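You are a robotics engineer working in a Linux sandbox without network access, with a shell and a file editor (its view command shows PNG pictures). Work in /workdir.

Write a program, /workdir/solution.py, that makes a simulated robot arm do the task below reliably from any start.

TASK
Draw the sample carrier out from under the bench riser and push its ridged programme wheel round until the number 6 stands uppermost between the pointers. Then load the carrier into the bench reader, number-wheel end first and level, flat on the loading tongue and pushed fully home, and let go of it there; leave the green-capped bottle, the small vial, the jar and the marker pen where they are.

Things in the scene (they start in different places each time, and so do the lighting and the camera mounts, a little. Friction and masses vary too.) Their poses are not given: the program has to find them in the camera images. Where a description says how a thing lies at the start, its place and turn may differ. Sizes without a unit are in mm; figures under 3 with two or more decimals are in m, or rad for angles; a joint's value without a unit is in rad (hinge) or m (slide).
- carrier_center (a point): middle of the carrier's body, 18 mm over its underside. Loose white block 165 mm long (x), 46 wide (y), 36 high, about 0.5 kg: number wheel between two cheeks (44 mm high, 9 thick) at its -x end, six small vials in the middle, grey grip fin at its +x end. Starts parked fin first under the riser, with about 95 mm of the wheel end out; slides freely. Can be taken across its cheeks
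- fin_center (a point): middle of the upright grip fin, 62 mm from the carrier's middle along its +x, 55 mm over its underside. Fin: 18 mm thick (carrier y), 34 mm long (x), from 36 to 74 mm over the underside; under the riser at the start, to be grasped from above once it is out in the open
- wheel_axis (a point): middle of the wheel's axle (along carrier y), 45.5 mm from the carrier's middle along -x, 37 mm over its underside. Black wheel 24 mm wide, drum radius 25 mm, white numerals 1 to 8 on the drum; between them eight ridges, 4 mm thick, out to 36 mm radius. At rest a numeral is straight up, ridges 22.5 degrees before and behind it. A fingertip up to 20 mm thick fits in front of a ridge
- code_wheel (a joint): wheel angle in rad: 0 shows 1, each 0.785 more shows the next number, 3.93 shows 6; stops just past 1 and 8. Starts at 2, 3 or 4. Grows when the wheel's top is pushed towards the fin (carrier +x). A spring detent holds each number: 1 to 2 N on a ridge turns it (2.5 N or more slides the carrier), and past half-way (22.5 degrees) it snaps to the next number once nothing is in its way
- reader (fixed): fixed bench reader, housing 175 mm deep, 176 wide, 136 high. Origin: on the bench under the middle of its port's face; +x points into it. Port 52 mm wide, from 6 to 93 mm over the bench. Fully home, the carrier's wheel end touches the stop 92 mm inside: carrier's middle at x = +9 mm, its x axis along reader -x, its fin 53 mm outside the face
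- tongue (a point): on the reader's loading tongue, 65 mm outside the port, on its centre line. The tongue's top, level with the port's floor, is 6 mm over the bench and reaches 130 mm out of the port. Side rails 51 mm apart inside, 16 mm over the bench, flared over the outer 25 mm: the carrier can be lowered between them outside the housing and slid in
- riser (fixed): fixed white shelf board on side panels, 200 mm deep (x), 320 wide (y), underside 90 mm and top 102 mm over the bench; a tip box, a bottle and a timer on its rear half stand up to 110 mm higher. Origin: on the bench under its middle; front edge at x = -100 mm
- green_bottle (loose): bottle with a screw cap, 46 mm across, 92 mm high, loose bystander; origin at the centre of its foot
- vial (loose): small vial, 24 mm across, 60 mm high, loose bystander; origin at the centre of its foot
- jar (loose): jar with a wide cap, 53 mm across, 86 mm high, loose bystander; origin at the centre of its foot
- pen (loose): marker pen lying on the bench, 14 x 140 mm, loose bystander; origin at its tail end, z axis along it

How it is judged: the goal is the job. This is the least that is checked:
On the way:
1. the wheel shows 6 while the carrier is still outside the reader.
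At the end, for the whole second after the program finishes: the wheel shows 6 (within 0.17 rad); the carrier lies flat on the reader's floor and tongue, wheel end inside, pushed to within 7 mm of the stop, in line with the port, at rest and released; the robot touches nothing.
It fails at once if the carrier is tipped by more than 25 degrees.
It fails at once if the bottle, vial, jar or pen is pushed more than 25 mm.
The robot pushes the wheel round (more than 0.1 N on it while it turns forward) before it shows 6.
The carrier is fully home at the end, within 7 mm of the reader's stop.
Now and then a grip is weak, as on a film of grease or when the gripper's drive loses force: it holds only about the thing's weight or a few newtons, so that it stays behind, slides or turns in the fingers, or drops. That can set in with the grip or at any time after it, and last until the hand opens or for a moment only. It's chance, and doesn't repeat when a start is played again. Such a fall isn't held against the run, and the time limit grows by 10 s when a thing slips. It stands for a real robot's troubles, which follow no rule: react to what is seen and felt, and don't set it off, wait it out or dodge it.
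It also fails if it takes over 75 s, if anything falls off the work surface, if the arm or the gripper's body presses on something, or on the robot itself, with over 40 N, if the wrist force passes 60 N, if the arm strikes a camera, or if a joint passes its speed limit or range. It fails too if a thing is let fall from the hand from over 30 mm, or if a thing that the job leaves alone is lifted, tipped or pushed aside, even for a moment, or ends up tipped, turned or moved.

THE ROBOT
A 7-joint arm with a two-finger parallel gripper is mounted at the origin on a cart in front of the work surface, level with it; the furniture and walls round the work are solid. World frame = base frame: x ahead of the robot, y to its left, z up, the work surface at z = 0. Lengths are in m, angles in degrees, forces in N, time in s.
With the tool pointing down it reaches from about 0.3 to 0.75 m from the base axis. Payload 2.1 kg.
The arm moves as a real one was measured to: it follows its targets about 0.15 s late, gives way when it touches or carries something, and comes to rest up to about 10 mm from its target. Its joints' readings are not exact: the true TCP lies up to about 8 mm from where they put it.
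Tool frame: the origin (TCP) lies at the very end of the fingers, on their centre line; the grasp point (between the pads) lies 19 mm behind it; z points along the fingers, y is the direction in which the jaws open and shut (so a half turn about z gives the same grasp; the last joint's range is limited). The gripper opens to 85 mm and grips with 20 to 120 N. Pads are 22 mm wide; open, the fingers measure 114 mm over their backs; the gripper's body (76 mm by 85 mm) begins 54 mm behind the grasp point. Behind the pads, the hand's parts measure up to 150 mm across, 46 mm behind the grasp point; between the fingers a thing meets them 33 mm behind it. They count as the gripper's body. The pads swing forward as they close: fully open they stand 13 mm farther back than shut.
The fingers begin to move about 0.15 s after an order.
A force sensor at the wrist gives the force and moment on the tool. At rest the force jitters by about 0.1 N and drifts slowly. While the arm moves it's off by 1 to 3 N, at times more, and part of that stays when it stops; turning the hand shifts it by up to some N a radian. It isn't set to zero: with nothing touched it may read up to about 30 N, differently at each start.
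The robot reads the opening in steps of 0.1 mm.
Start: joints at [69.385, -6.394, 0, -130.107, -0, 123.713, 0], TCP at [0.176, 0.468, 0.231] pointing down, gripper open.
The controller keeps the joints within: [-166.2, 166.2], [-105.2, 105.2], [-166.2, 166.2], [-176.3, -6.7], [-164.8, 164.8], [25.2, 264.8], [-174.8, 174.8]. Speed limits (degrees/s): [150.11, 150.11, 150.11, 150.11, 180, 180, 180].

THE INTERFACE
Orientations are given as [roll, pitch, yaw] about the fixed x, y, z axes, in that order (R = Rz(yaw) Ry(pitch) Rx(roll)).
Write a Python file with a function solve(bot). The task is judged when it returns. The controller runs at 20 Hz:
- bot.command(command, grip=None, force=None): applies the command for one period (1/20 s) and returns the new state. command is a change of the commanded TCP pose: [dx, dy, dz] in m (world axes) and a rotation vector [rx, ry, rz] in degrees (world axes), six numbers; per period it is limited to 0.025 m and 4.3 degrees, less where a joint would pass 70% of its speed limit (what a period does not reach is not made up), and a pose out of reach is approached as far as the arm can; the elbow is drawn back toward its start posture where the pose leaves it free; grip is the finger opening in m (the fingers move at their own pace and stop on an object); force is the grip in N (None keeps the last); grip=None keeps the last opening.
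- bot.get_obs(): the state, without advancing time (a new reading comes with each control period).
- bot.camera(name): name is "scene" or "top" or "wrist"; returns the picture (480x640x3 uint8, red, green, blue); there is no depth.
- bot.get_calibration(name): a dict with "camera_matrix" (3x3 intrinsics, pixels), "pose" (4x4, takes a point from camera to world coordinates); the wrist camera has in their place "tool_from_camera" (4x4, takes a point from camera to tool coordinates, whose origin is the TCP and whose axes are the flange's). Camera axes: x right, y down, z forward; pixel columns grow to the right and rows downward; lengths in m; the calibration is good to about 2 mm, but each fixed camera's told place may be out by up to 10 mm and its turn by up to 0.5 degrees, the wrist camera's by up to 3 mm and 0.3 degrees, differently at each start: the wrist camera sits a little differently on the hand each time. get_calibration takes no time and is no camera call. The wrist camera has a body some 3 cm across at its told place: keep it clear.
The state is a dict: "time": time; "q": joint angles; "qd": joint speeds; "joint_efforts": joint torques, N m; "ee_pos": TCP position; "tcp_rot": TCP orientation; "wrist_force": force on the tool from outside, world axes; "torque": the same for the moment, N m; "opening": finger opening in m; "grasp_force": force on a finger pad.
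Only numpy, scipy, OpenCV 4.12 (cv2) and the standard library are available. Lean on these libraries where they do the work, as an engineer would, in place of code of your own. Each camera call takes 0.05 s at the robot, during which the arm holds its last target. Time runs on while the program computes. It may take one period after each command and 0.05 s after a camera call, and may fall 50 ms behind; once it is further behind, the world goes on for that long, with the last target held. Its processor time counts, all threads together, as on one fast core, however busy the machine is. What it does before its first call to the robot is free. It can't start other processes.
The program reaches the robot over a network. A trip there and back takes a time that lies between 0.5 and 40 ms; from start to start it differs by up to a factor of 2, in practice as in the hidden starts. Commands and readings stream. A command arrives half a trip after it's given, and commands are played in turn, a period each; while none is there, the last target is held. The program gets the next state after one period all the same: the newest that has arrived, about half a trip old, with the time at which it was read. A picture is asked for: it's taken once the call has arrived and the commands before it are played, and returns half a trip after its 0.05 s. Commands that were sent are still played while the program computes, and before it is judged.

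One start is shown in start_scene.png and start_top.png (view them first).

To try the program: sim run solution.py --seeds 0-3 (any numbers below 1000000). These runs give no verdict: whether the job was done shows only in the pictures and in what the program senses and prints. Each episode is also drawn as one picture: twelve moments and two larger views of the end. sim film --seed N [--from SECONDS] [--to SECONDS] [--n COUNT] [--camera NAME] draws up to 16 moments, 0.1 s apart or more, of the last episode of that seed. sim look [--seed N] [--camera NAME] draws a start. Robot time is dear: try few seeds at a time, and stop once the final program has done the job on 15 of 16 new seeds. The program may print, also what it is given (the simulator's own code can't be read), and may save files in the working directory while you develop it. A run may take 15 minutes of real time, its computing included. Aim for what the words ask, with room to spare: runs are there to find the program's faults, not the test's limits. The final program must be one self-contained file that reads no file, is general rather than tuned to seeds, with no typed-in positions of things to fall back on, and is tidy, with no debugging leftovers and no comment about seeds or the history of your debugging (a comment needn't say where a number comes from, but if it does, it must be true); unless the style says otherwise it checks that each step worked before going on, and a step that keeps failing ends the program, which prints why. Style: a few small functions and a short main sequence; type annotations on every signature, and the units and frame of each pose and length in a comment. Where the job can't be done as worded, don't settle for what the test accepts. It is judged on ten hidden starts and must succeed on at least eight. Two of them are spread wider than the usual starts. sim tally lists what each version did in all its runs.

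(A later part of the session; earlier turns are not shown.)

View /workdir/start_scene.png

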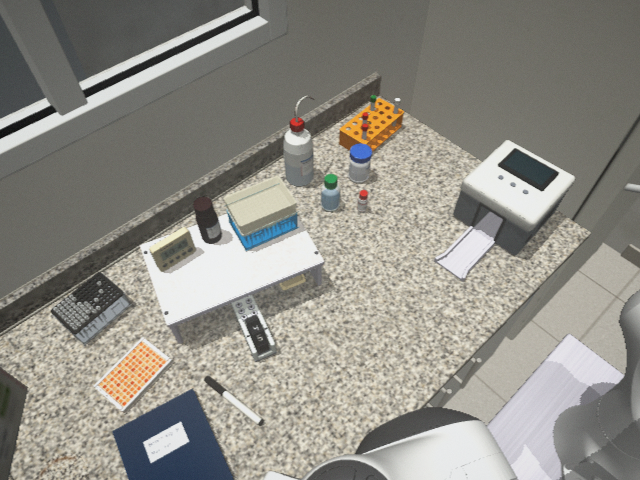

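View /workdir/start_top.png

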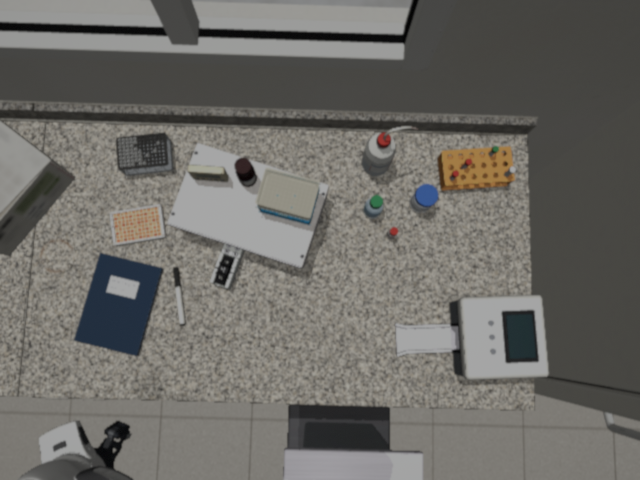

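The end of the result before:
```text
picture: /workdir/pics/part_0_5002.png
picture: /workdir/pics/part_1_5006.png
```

```bash
cd /workdir; python3 -c "
import cv2,numpy as np
a=[cv2.imread(f) for f in('pics/part_0_5002.png','pics/part_1_5006.png')];print(a[0].shape)
cv2.imwrite('m.png',np.vstack([cv2.resize(x,None,fx=.8,fy=.8) for x in a]))
f=cv2.imread('pics/film_27_5002.png')
T=[f[225*(i//4):225*(i//4)+225,300*(i%4):300*(i%4)+300] for i in (0,5,9,11)]
cv2.imwrite('m2.png',np.vstack([np.hstack([cv2.resize(t[45:135,110:230],None,fx=7,fy=7,interpolation=cv2.INTER_CUBIC) for t in T[i:i+2]]) for i in(0,2)]))"
```

View /workdir/m.png

View /workdir/m2.png

```text
(900, 1200, 3)
```

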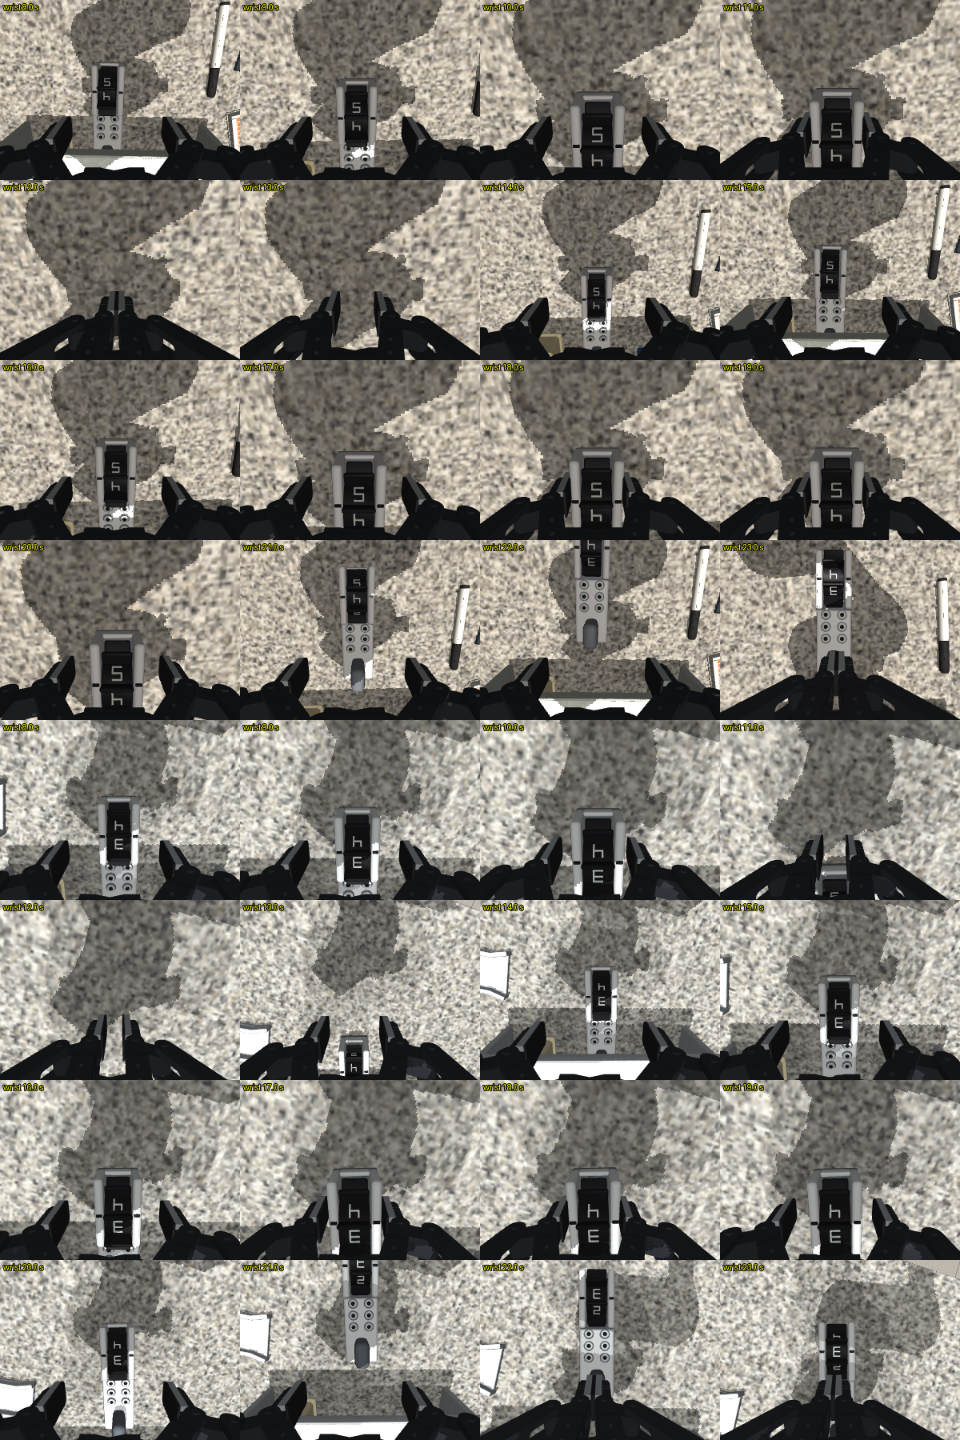

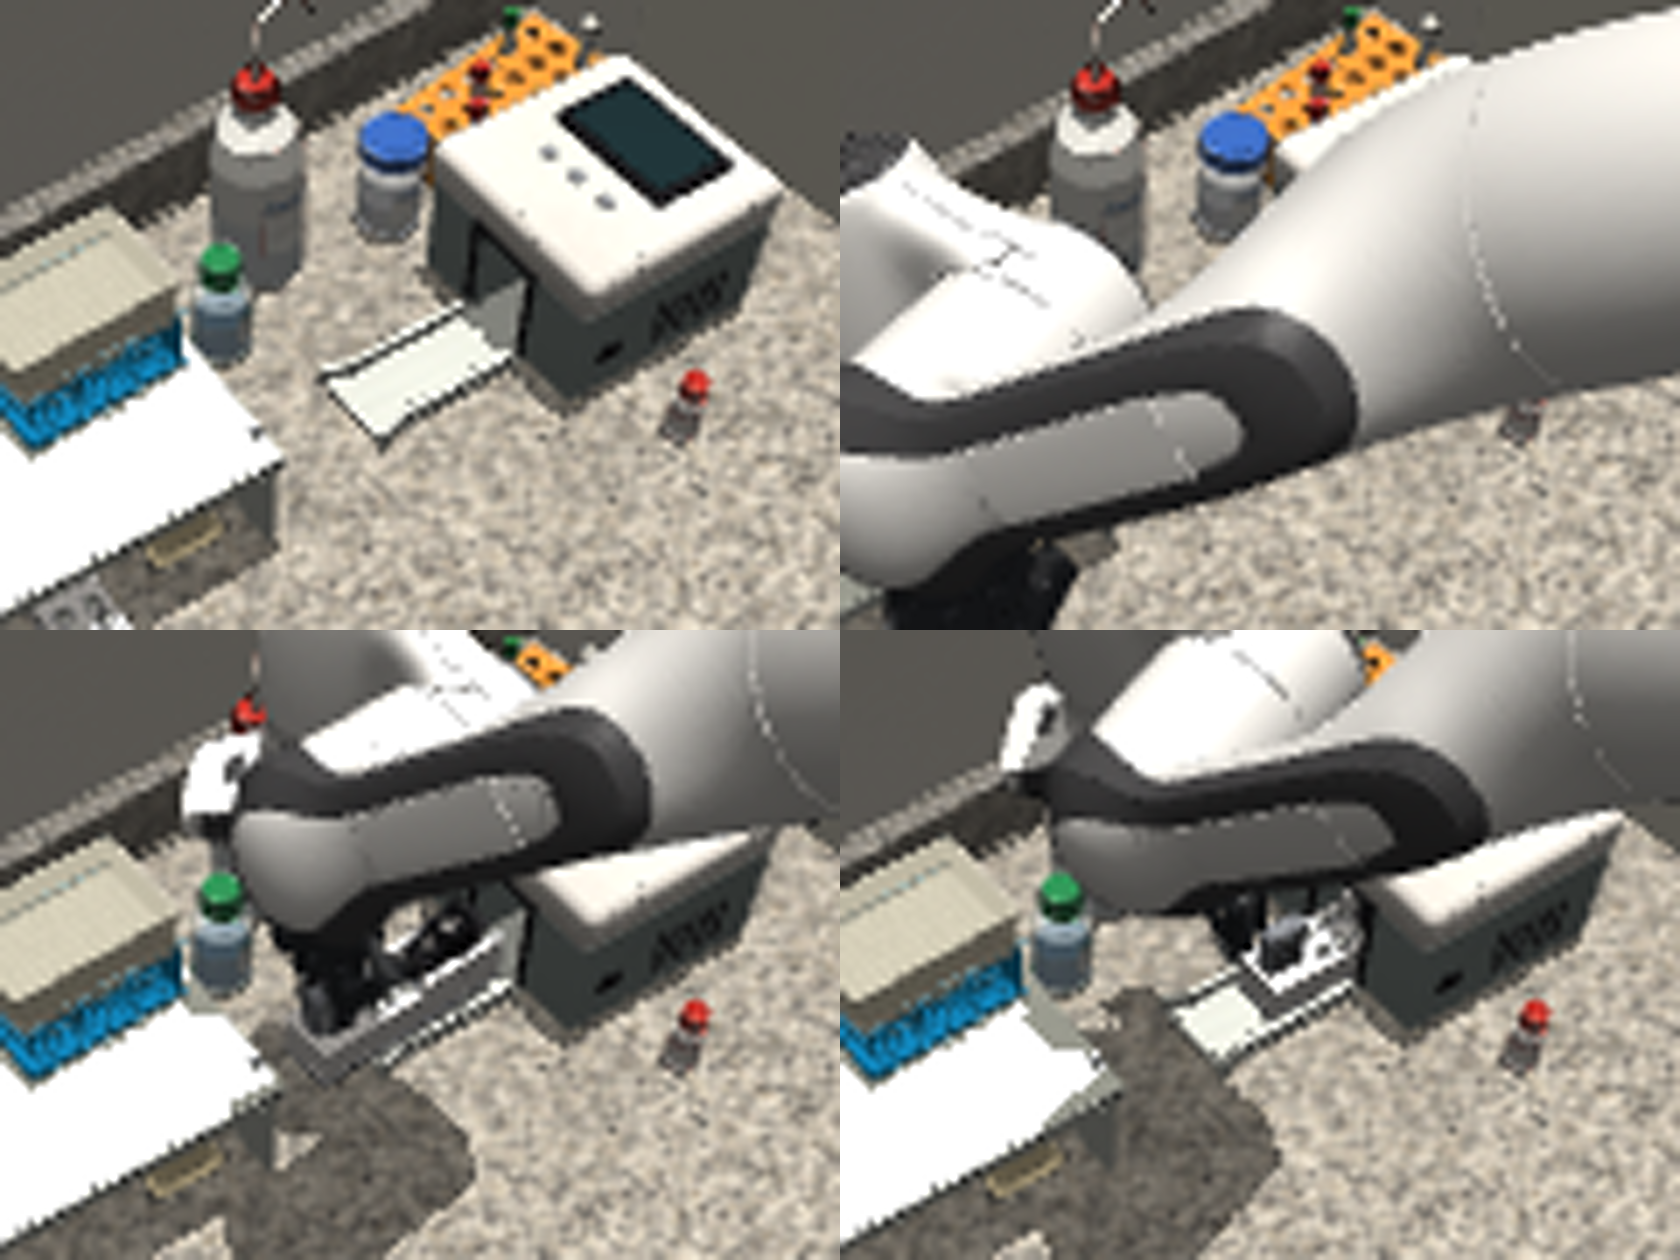

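```bash
cd /workdir; sim run solution.py --seeds 5008-5011; sim run solution.py --seeds 5012-5015
```

```text
seed 5008: ran (54.83 s, 0.28 s of it while the program computed)
  peaks (forces smoothed over 0.04 s; joint_speed as a share of its limit): {'wrist_N': 13.13, 'joint_speed': 0.49}
  printed:
    the wheel shows 4
    the wheel shows 5
    the wheel shows 6
    the carry is broken off; putting the carrier down
    the carrier is seen 320.6 mm short of the stop, which was not felt
    the carry is broken off; putting the carrier down
    the carrier is seen 271.2 mm short of the stop, which was not felt
    the carrier is seen 1.1 mm short of the stop, which was felt
    done
seed 5009: ran (61.76 s, 0.22 s of it while the program computed)
  peaks (forces smoothed over 0.04 s; joint_speed as a share of its limit): {'wrist_N': 11.31, 'joint_speed': 0.45}
  printed:
    the wheel shows 3
    the wheel shows 4
    the wheel shows 5
    the wheel shows 6
    the carrier is seen 1.5 mm short of the stop, which was felt
    done
seed 5010: ran (40.93 s, 0.24 s of it while the program computed)
  peaks (forces smoothed over 0.04 s; joint_speed as a share of its limit): {'wrist_N': 12.66, 'joint_speed': 0.46}
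  printed:
    the wheel shows 4
    the wheel shows 5
    the wheel shows 6
    the carrier is seen 2.1 mm short of the stop, which was felt
    done
seed 5011: ran (49.84 s, 0.32 s of it while the program computed)
  peaks (forces smoothed over 0.04 s; joint_speed as a share of its limit): {'wrist_N': 12.43, 'joint_speed': 0.45}
  printed:
    the wheel shows 2
    the wheel shows 3
    the wheel shows 4
    the wheel shows 5
    the wheel shows 6
    the carrier is seen 1.5 mm short of the stop, which was felt
    done
seed 5008 drawn, picture: /workdir/pics/film_35_5008.png
seed 5009 drawn, picture: /workdir/pics/film_35_5009.png
seed 5010 drawn, picture: /workdir/pics/film_35_5010.png
seed 5011 drawn, picture: /workdir/pics/film_35_5011.png
4 run
seed 5012: ran (47.71 s, 0.21 s of it while the program computed)
  peaks (forces smoothed over 0.04 s; joint_speed as a share of its limit): {'wrist_N': 13.67, 'joint_speed': 0.45}
  printed:
    the wheel shows 2
    the wheel shows 3
    the wheel shows 4
    the wheel shows 5
    the wheel shows 6
    the carrier is seen 0.3 mm short of the stop, which was felt
    done
seed 5013: ran (37.86 s, 0.22 s of it while the program computed)
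  peaks (forces smoothed over 0.04 s; joint_speed as a share of its limit): {'wrist_N': 12.83, 'joint_speed': 0.44}
  printed:
    the wheel shows 4
    the wheel shows 5
    the wheel shows 6
    the carrier is seen 2.7 mm short of the stop, which was felt
    done
seed 5014: ran (41.88 s, 0.22 s of it while the program computed)
  peaks (forces smoothed over 0.04 s; joint_speed as a share of its limit): {'wrist_N': 10.95, 'joint_speed': 0.51}
  printed:
    the wheel shows 4
    the wheel shows 5
    the wheel shows 6
    the carrier is seen 1.8 mm short of the stop, which was felt
    done
seed 5015: ran (46.73 s, 0.22 s of it while the program computed)
  peaks (forces smoothed over 0.04 s; joint_speed as a share of its limit): {'wrist_N': 11.88, 'joint_speed': 0.45}
  printed:
    the wheel shows 3
    the wheel shows 4
    the wheel shows 5
    the wheel shows 6
    the carrier is seen 2.1 mm short of the stop, which was felt
    done
seed 5012 drawn, picture: /workdir/pics/film_39_5012.png
seed 5013 drawn, picture: /workdir/pics/film_39_5013.png
seed 5014 drawn, picture: /workdir/pics/film_39_5014.png
seed 5015 drawn, picture: /workdir/pics/film_39_5015.png
4 run
```

```bash
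cd /workdir; for s in $(seq 5000 5015); do f=$(sim look --seed $s --camera top | sed 's/picture: //'); cp $f data/top_$s.png; done
a=$(sim film --seed 5009 --from 8 --to 30.5 --n 16 --camera wrist | sed 's/picture: //'); b=$(sim film --seed 5008 --from 25 --to 38.5 --n 16 --camera wrist| sed 's/picture: //')
python3 - $a $b <<'E'
import cv2,numpy as np,glob,sys
W=[];B=[]
for s in range(5000,5016):
    f=cv2.imread(glob.glob(f'pics/film_*_{s}.png')[0]);w=f[675:,:600][:330,130:470].copy();cv2.putText(w,str(s),(5,320),0,.7,(0,255,255),2);W.append(w)
    t=f[675:,600:];st=cv2.resize(cv2.imread(f'data/top_{s}.png'),(600,450),interpolation=cv2.INTER_AREA)
    b=cv2.resize(cv2.addWeighted(t,.5,st,.5,0)[100:350,120:480],None,fx=1.35,fy=1.35);cv2.putText(b,str(s),(5,20),0,.7,(0,255,255),2);B.append(b)
g=lambda L:np.vstack([np.hstack(L[i:i+4]) for i in range(0,16,4)])
cv2.imwrite('m.png',g(W));cv2.imwrite('m2.png',g(B));cv2.imwrite('m3.png',np.vstack([cv2.imread(f) for f in sys.argv[1:]]))
E
sim tally solution.py; md5sum solution.py
```

View /workdir/m.png

View /workdir/m2.png

View /workdir/m3.png

```text
version 1, dev/p0.py: 1 runs, on seeds 0; peak wrist force 0 N, highest fall 0 mm, largest shift of a thing to be left alone 0 mm
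version 2, dev/p1.py: 1 runs, on seeds 0; peak wrist force 10 N, highest fall 0 mm, largest shift of a thing to be left alone 0 mm
version 3, dev/logged.py: 1 runs, on seeds 0; peak wrist force 12 N, highest fall 1 mm, largest shift of a thing to be left alone 0 mm
version 4, dev/logged.py: 2 runs, on seeds 0-1; peak wrist force 13 N, highest fall 0 mm, largest shift of a thing to be left alone 0 mm
version 5, dev/logged.py: 4 runs, on seeds 1-4; peak wrist force 14 N, highest fall 0 mm, largest shift of a thing to be left alone 0 mm
version 6, dev/logged.py: 4 runs, on seeds 2-5; peak wrist force 14 N, highest fall 0 mm, largest shift of a thing to be left alone 0 mm
version 7, dev/logged.py: 4 runs, on seeds 7,13,81,119; peak wrist force 14 N, highest fall 0 mm, largest shift of a thing to be left alone 0 mm
version 8, dev/logged.py: 2 runs, on seeds 4,74; peak wrist force 19 N, highest fall 4 mm, largest shift of a thing to be left alone 0 mm
version 9, dev/logged.py: 1 runs, on seeds 1; peak wrist force 13 N, highest fall 0 mm, largest shift of a thing to be left alone 0 mm
version 10, dev/logged.py: 1 runs, on seeds 61; peak wrist force 14 N, highest fall 0 mm, largest shift of a thing to be left alone 0 mm
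version 11, dev/logged.py: 2 runs, on seeds 25,44; peak wrist force 16 N, highest fall 0 mm, largest shift of a thing to be left alone 0 mm
version 12, solution.py as it stands: 16 runs, on seeds 5000-5015; peak wrist force 17 N, highest fall 2 mm, largest shift of a thing to be left alone 0 mm
3f9ae7f9d6b9e69c8260e2fa487abf27  solution.py
```

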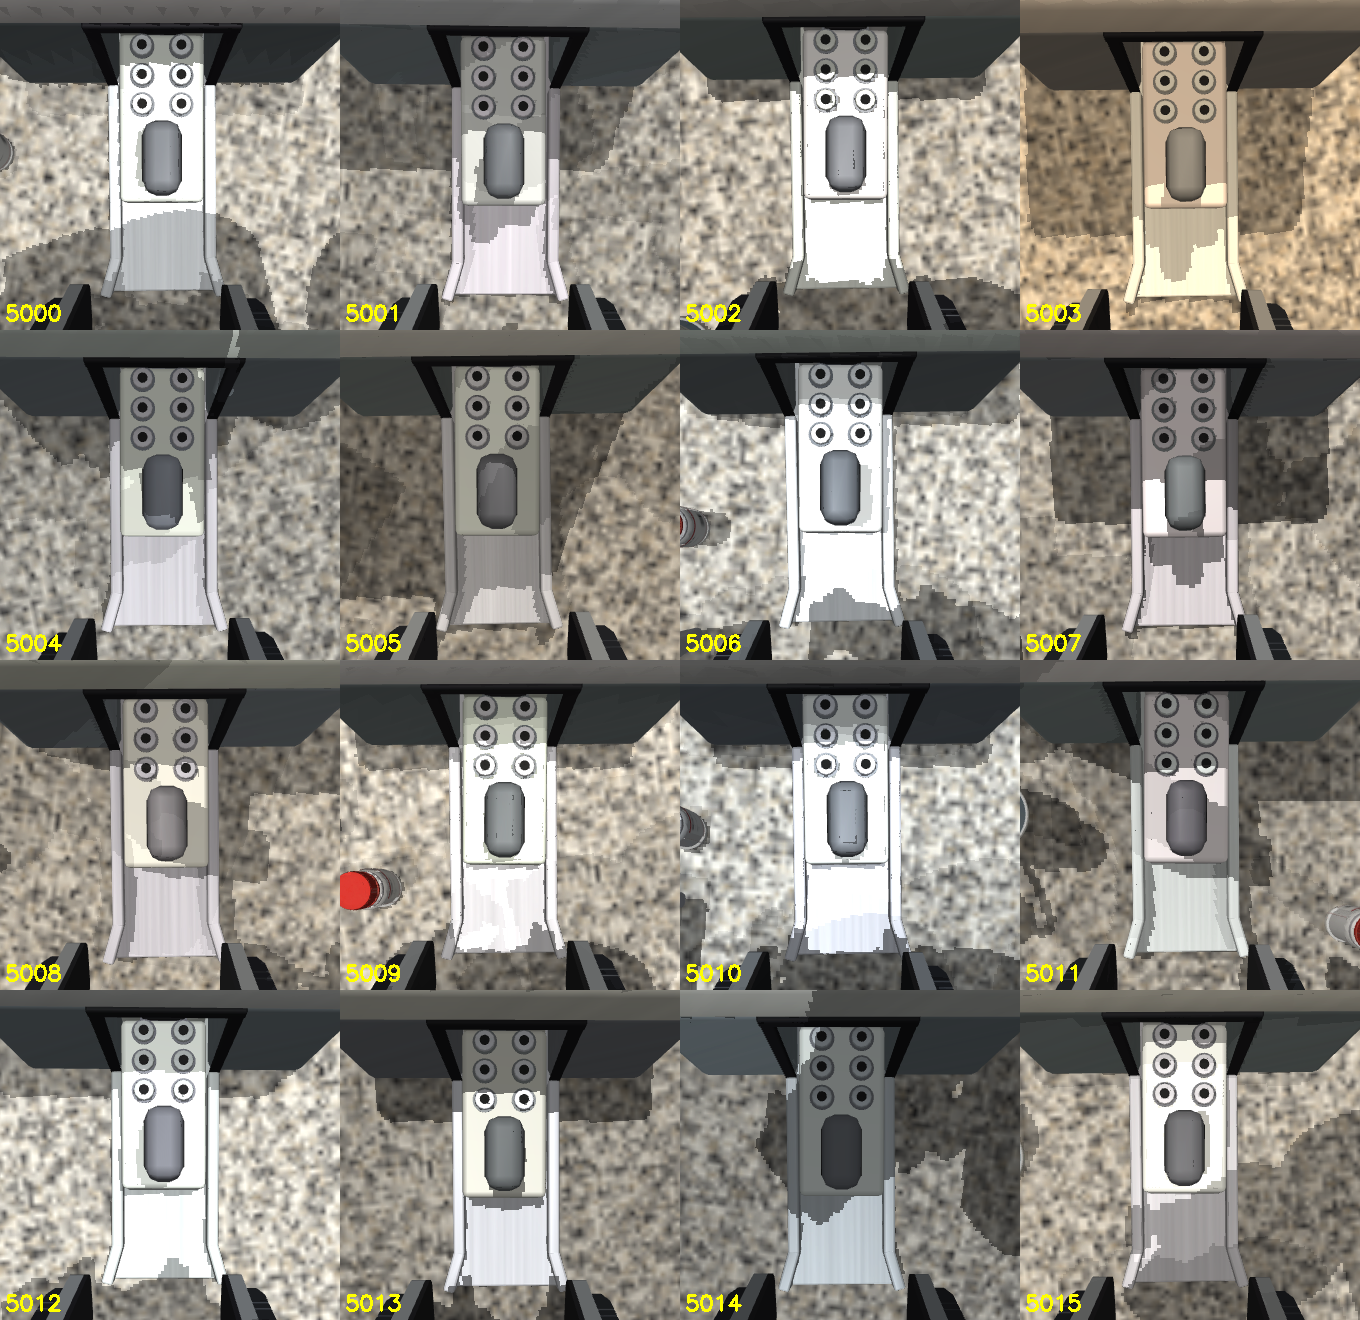

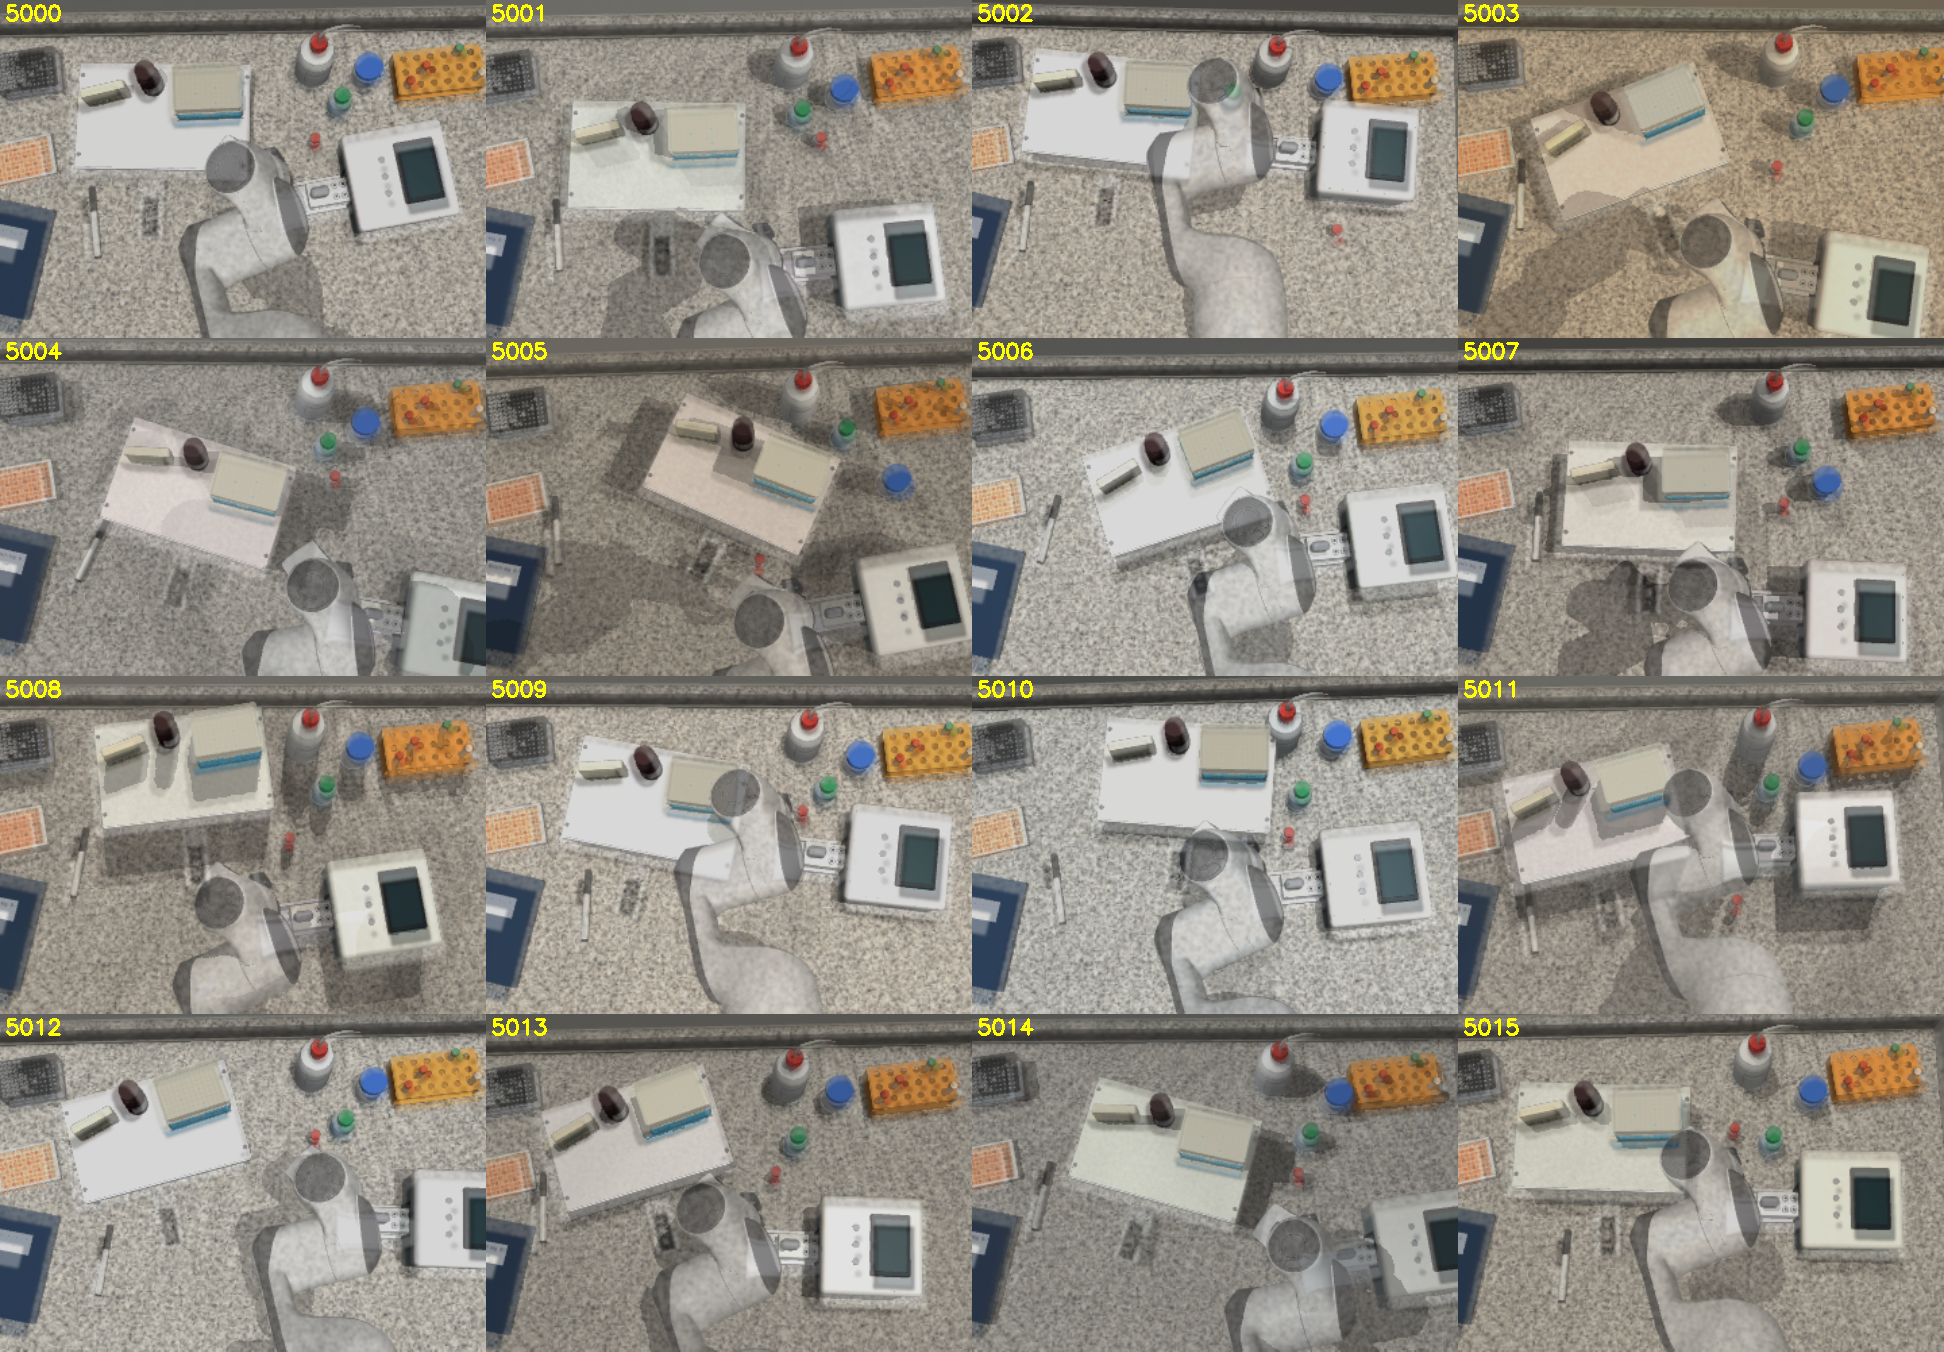

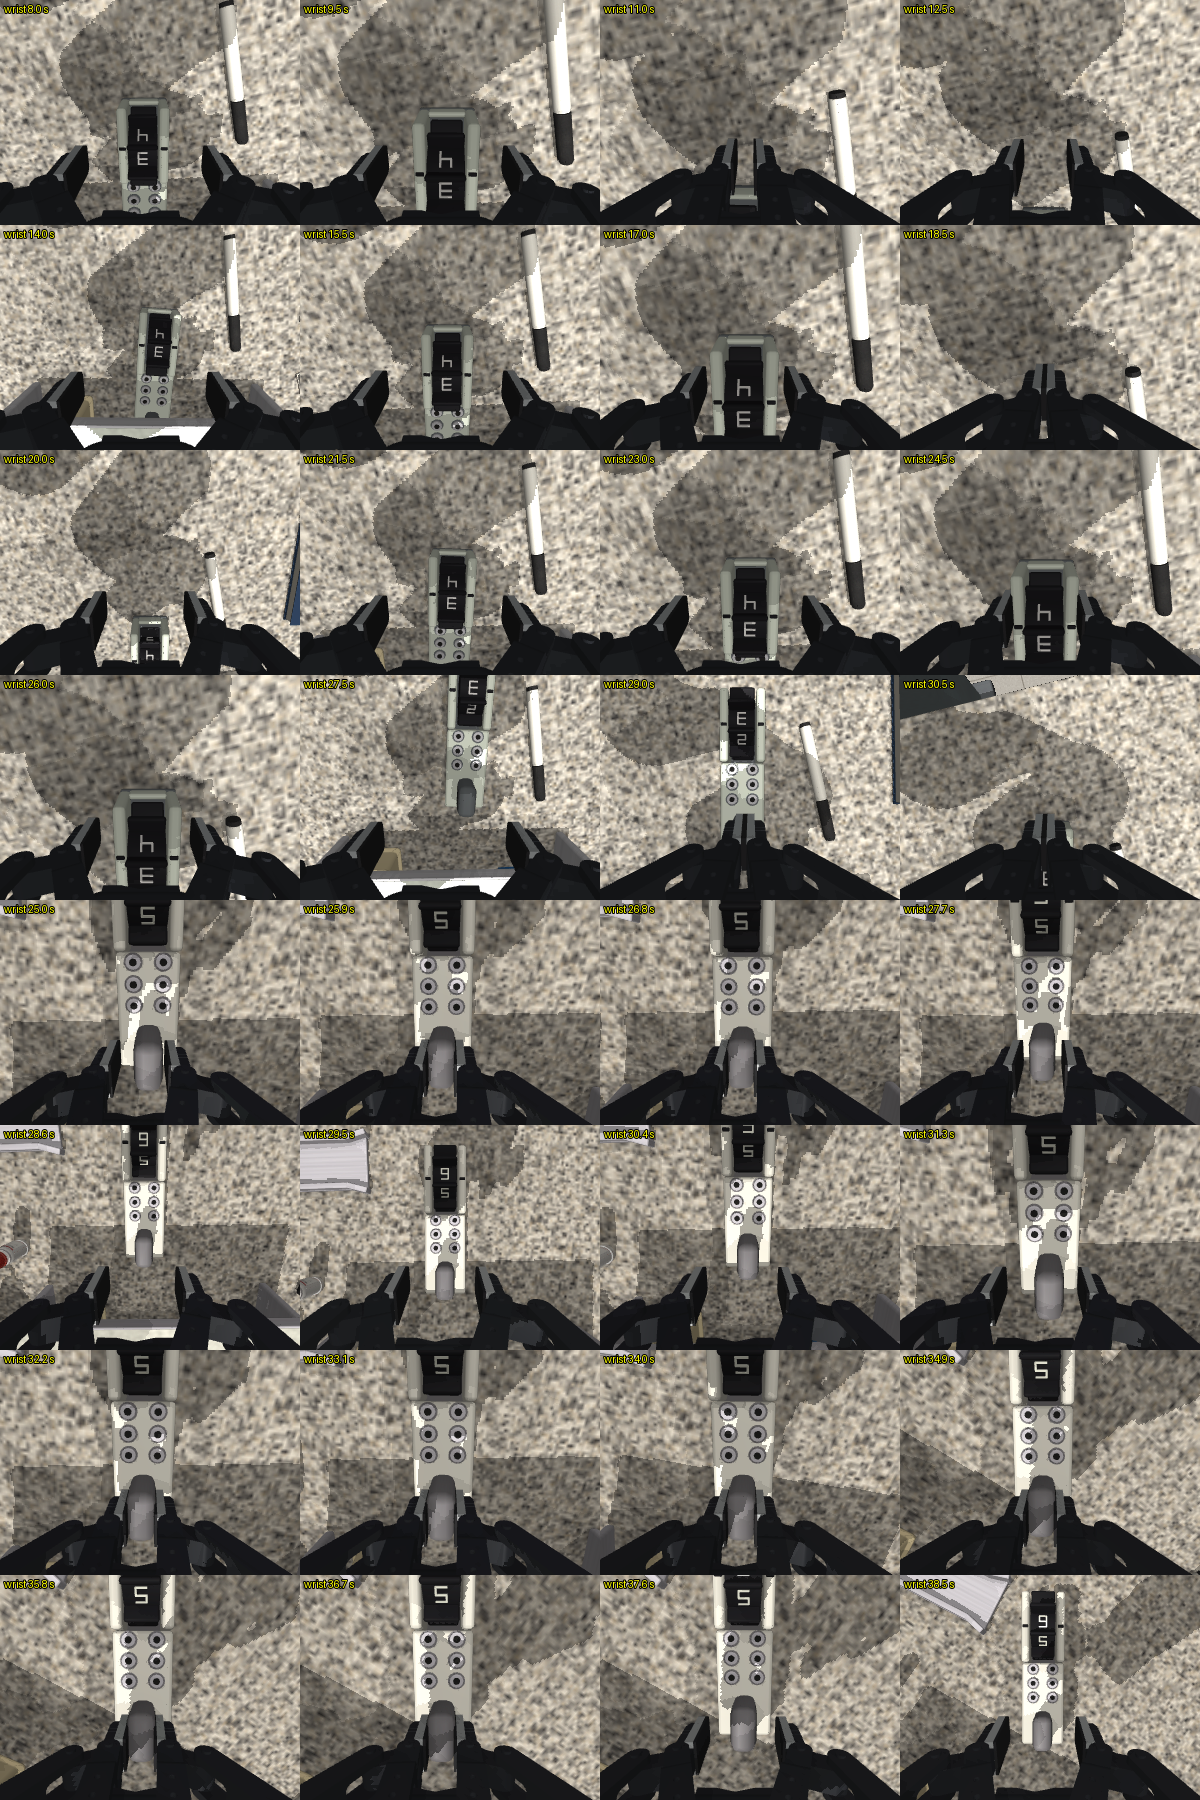

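```bash
cd /workdir; python3 - <<'E'
import ast,re
s=open('solution.py').read();t=ast.parse(s)
print('unannotated',[f.name for f in ast.walk(t) if isinstance(f,ast.FunctionDef) and (f.returns is None or any(a.annotation is None and a.arg!='self' for a in f.args.args))])
names=[n.name for n in t.body if isinstance(n,(ast.FunctionDef,ast.ClassDef))]+[x.id for n in t.body if isinstance(n,ast.Assign) for x in ast.walk(n.targets[0]) if isinstance(x,ast.Name)]+[a.asname or a.name for n in t.body if isinstance(n,(ast.Import,ast.ImportFrom)) for a in n.names]
print('unused',[n for n in names if len(re.findall(r'\b'+n+r'\b',s))<2]);print(re.findall(r'seed|pickle|\bopen\(|debug',s))
E
```

```text
unannotated []
unused []
[]
```

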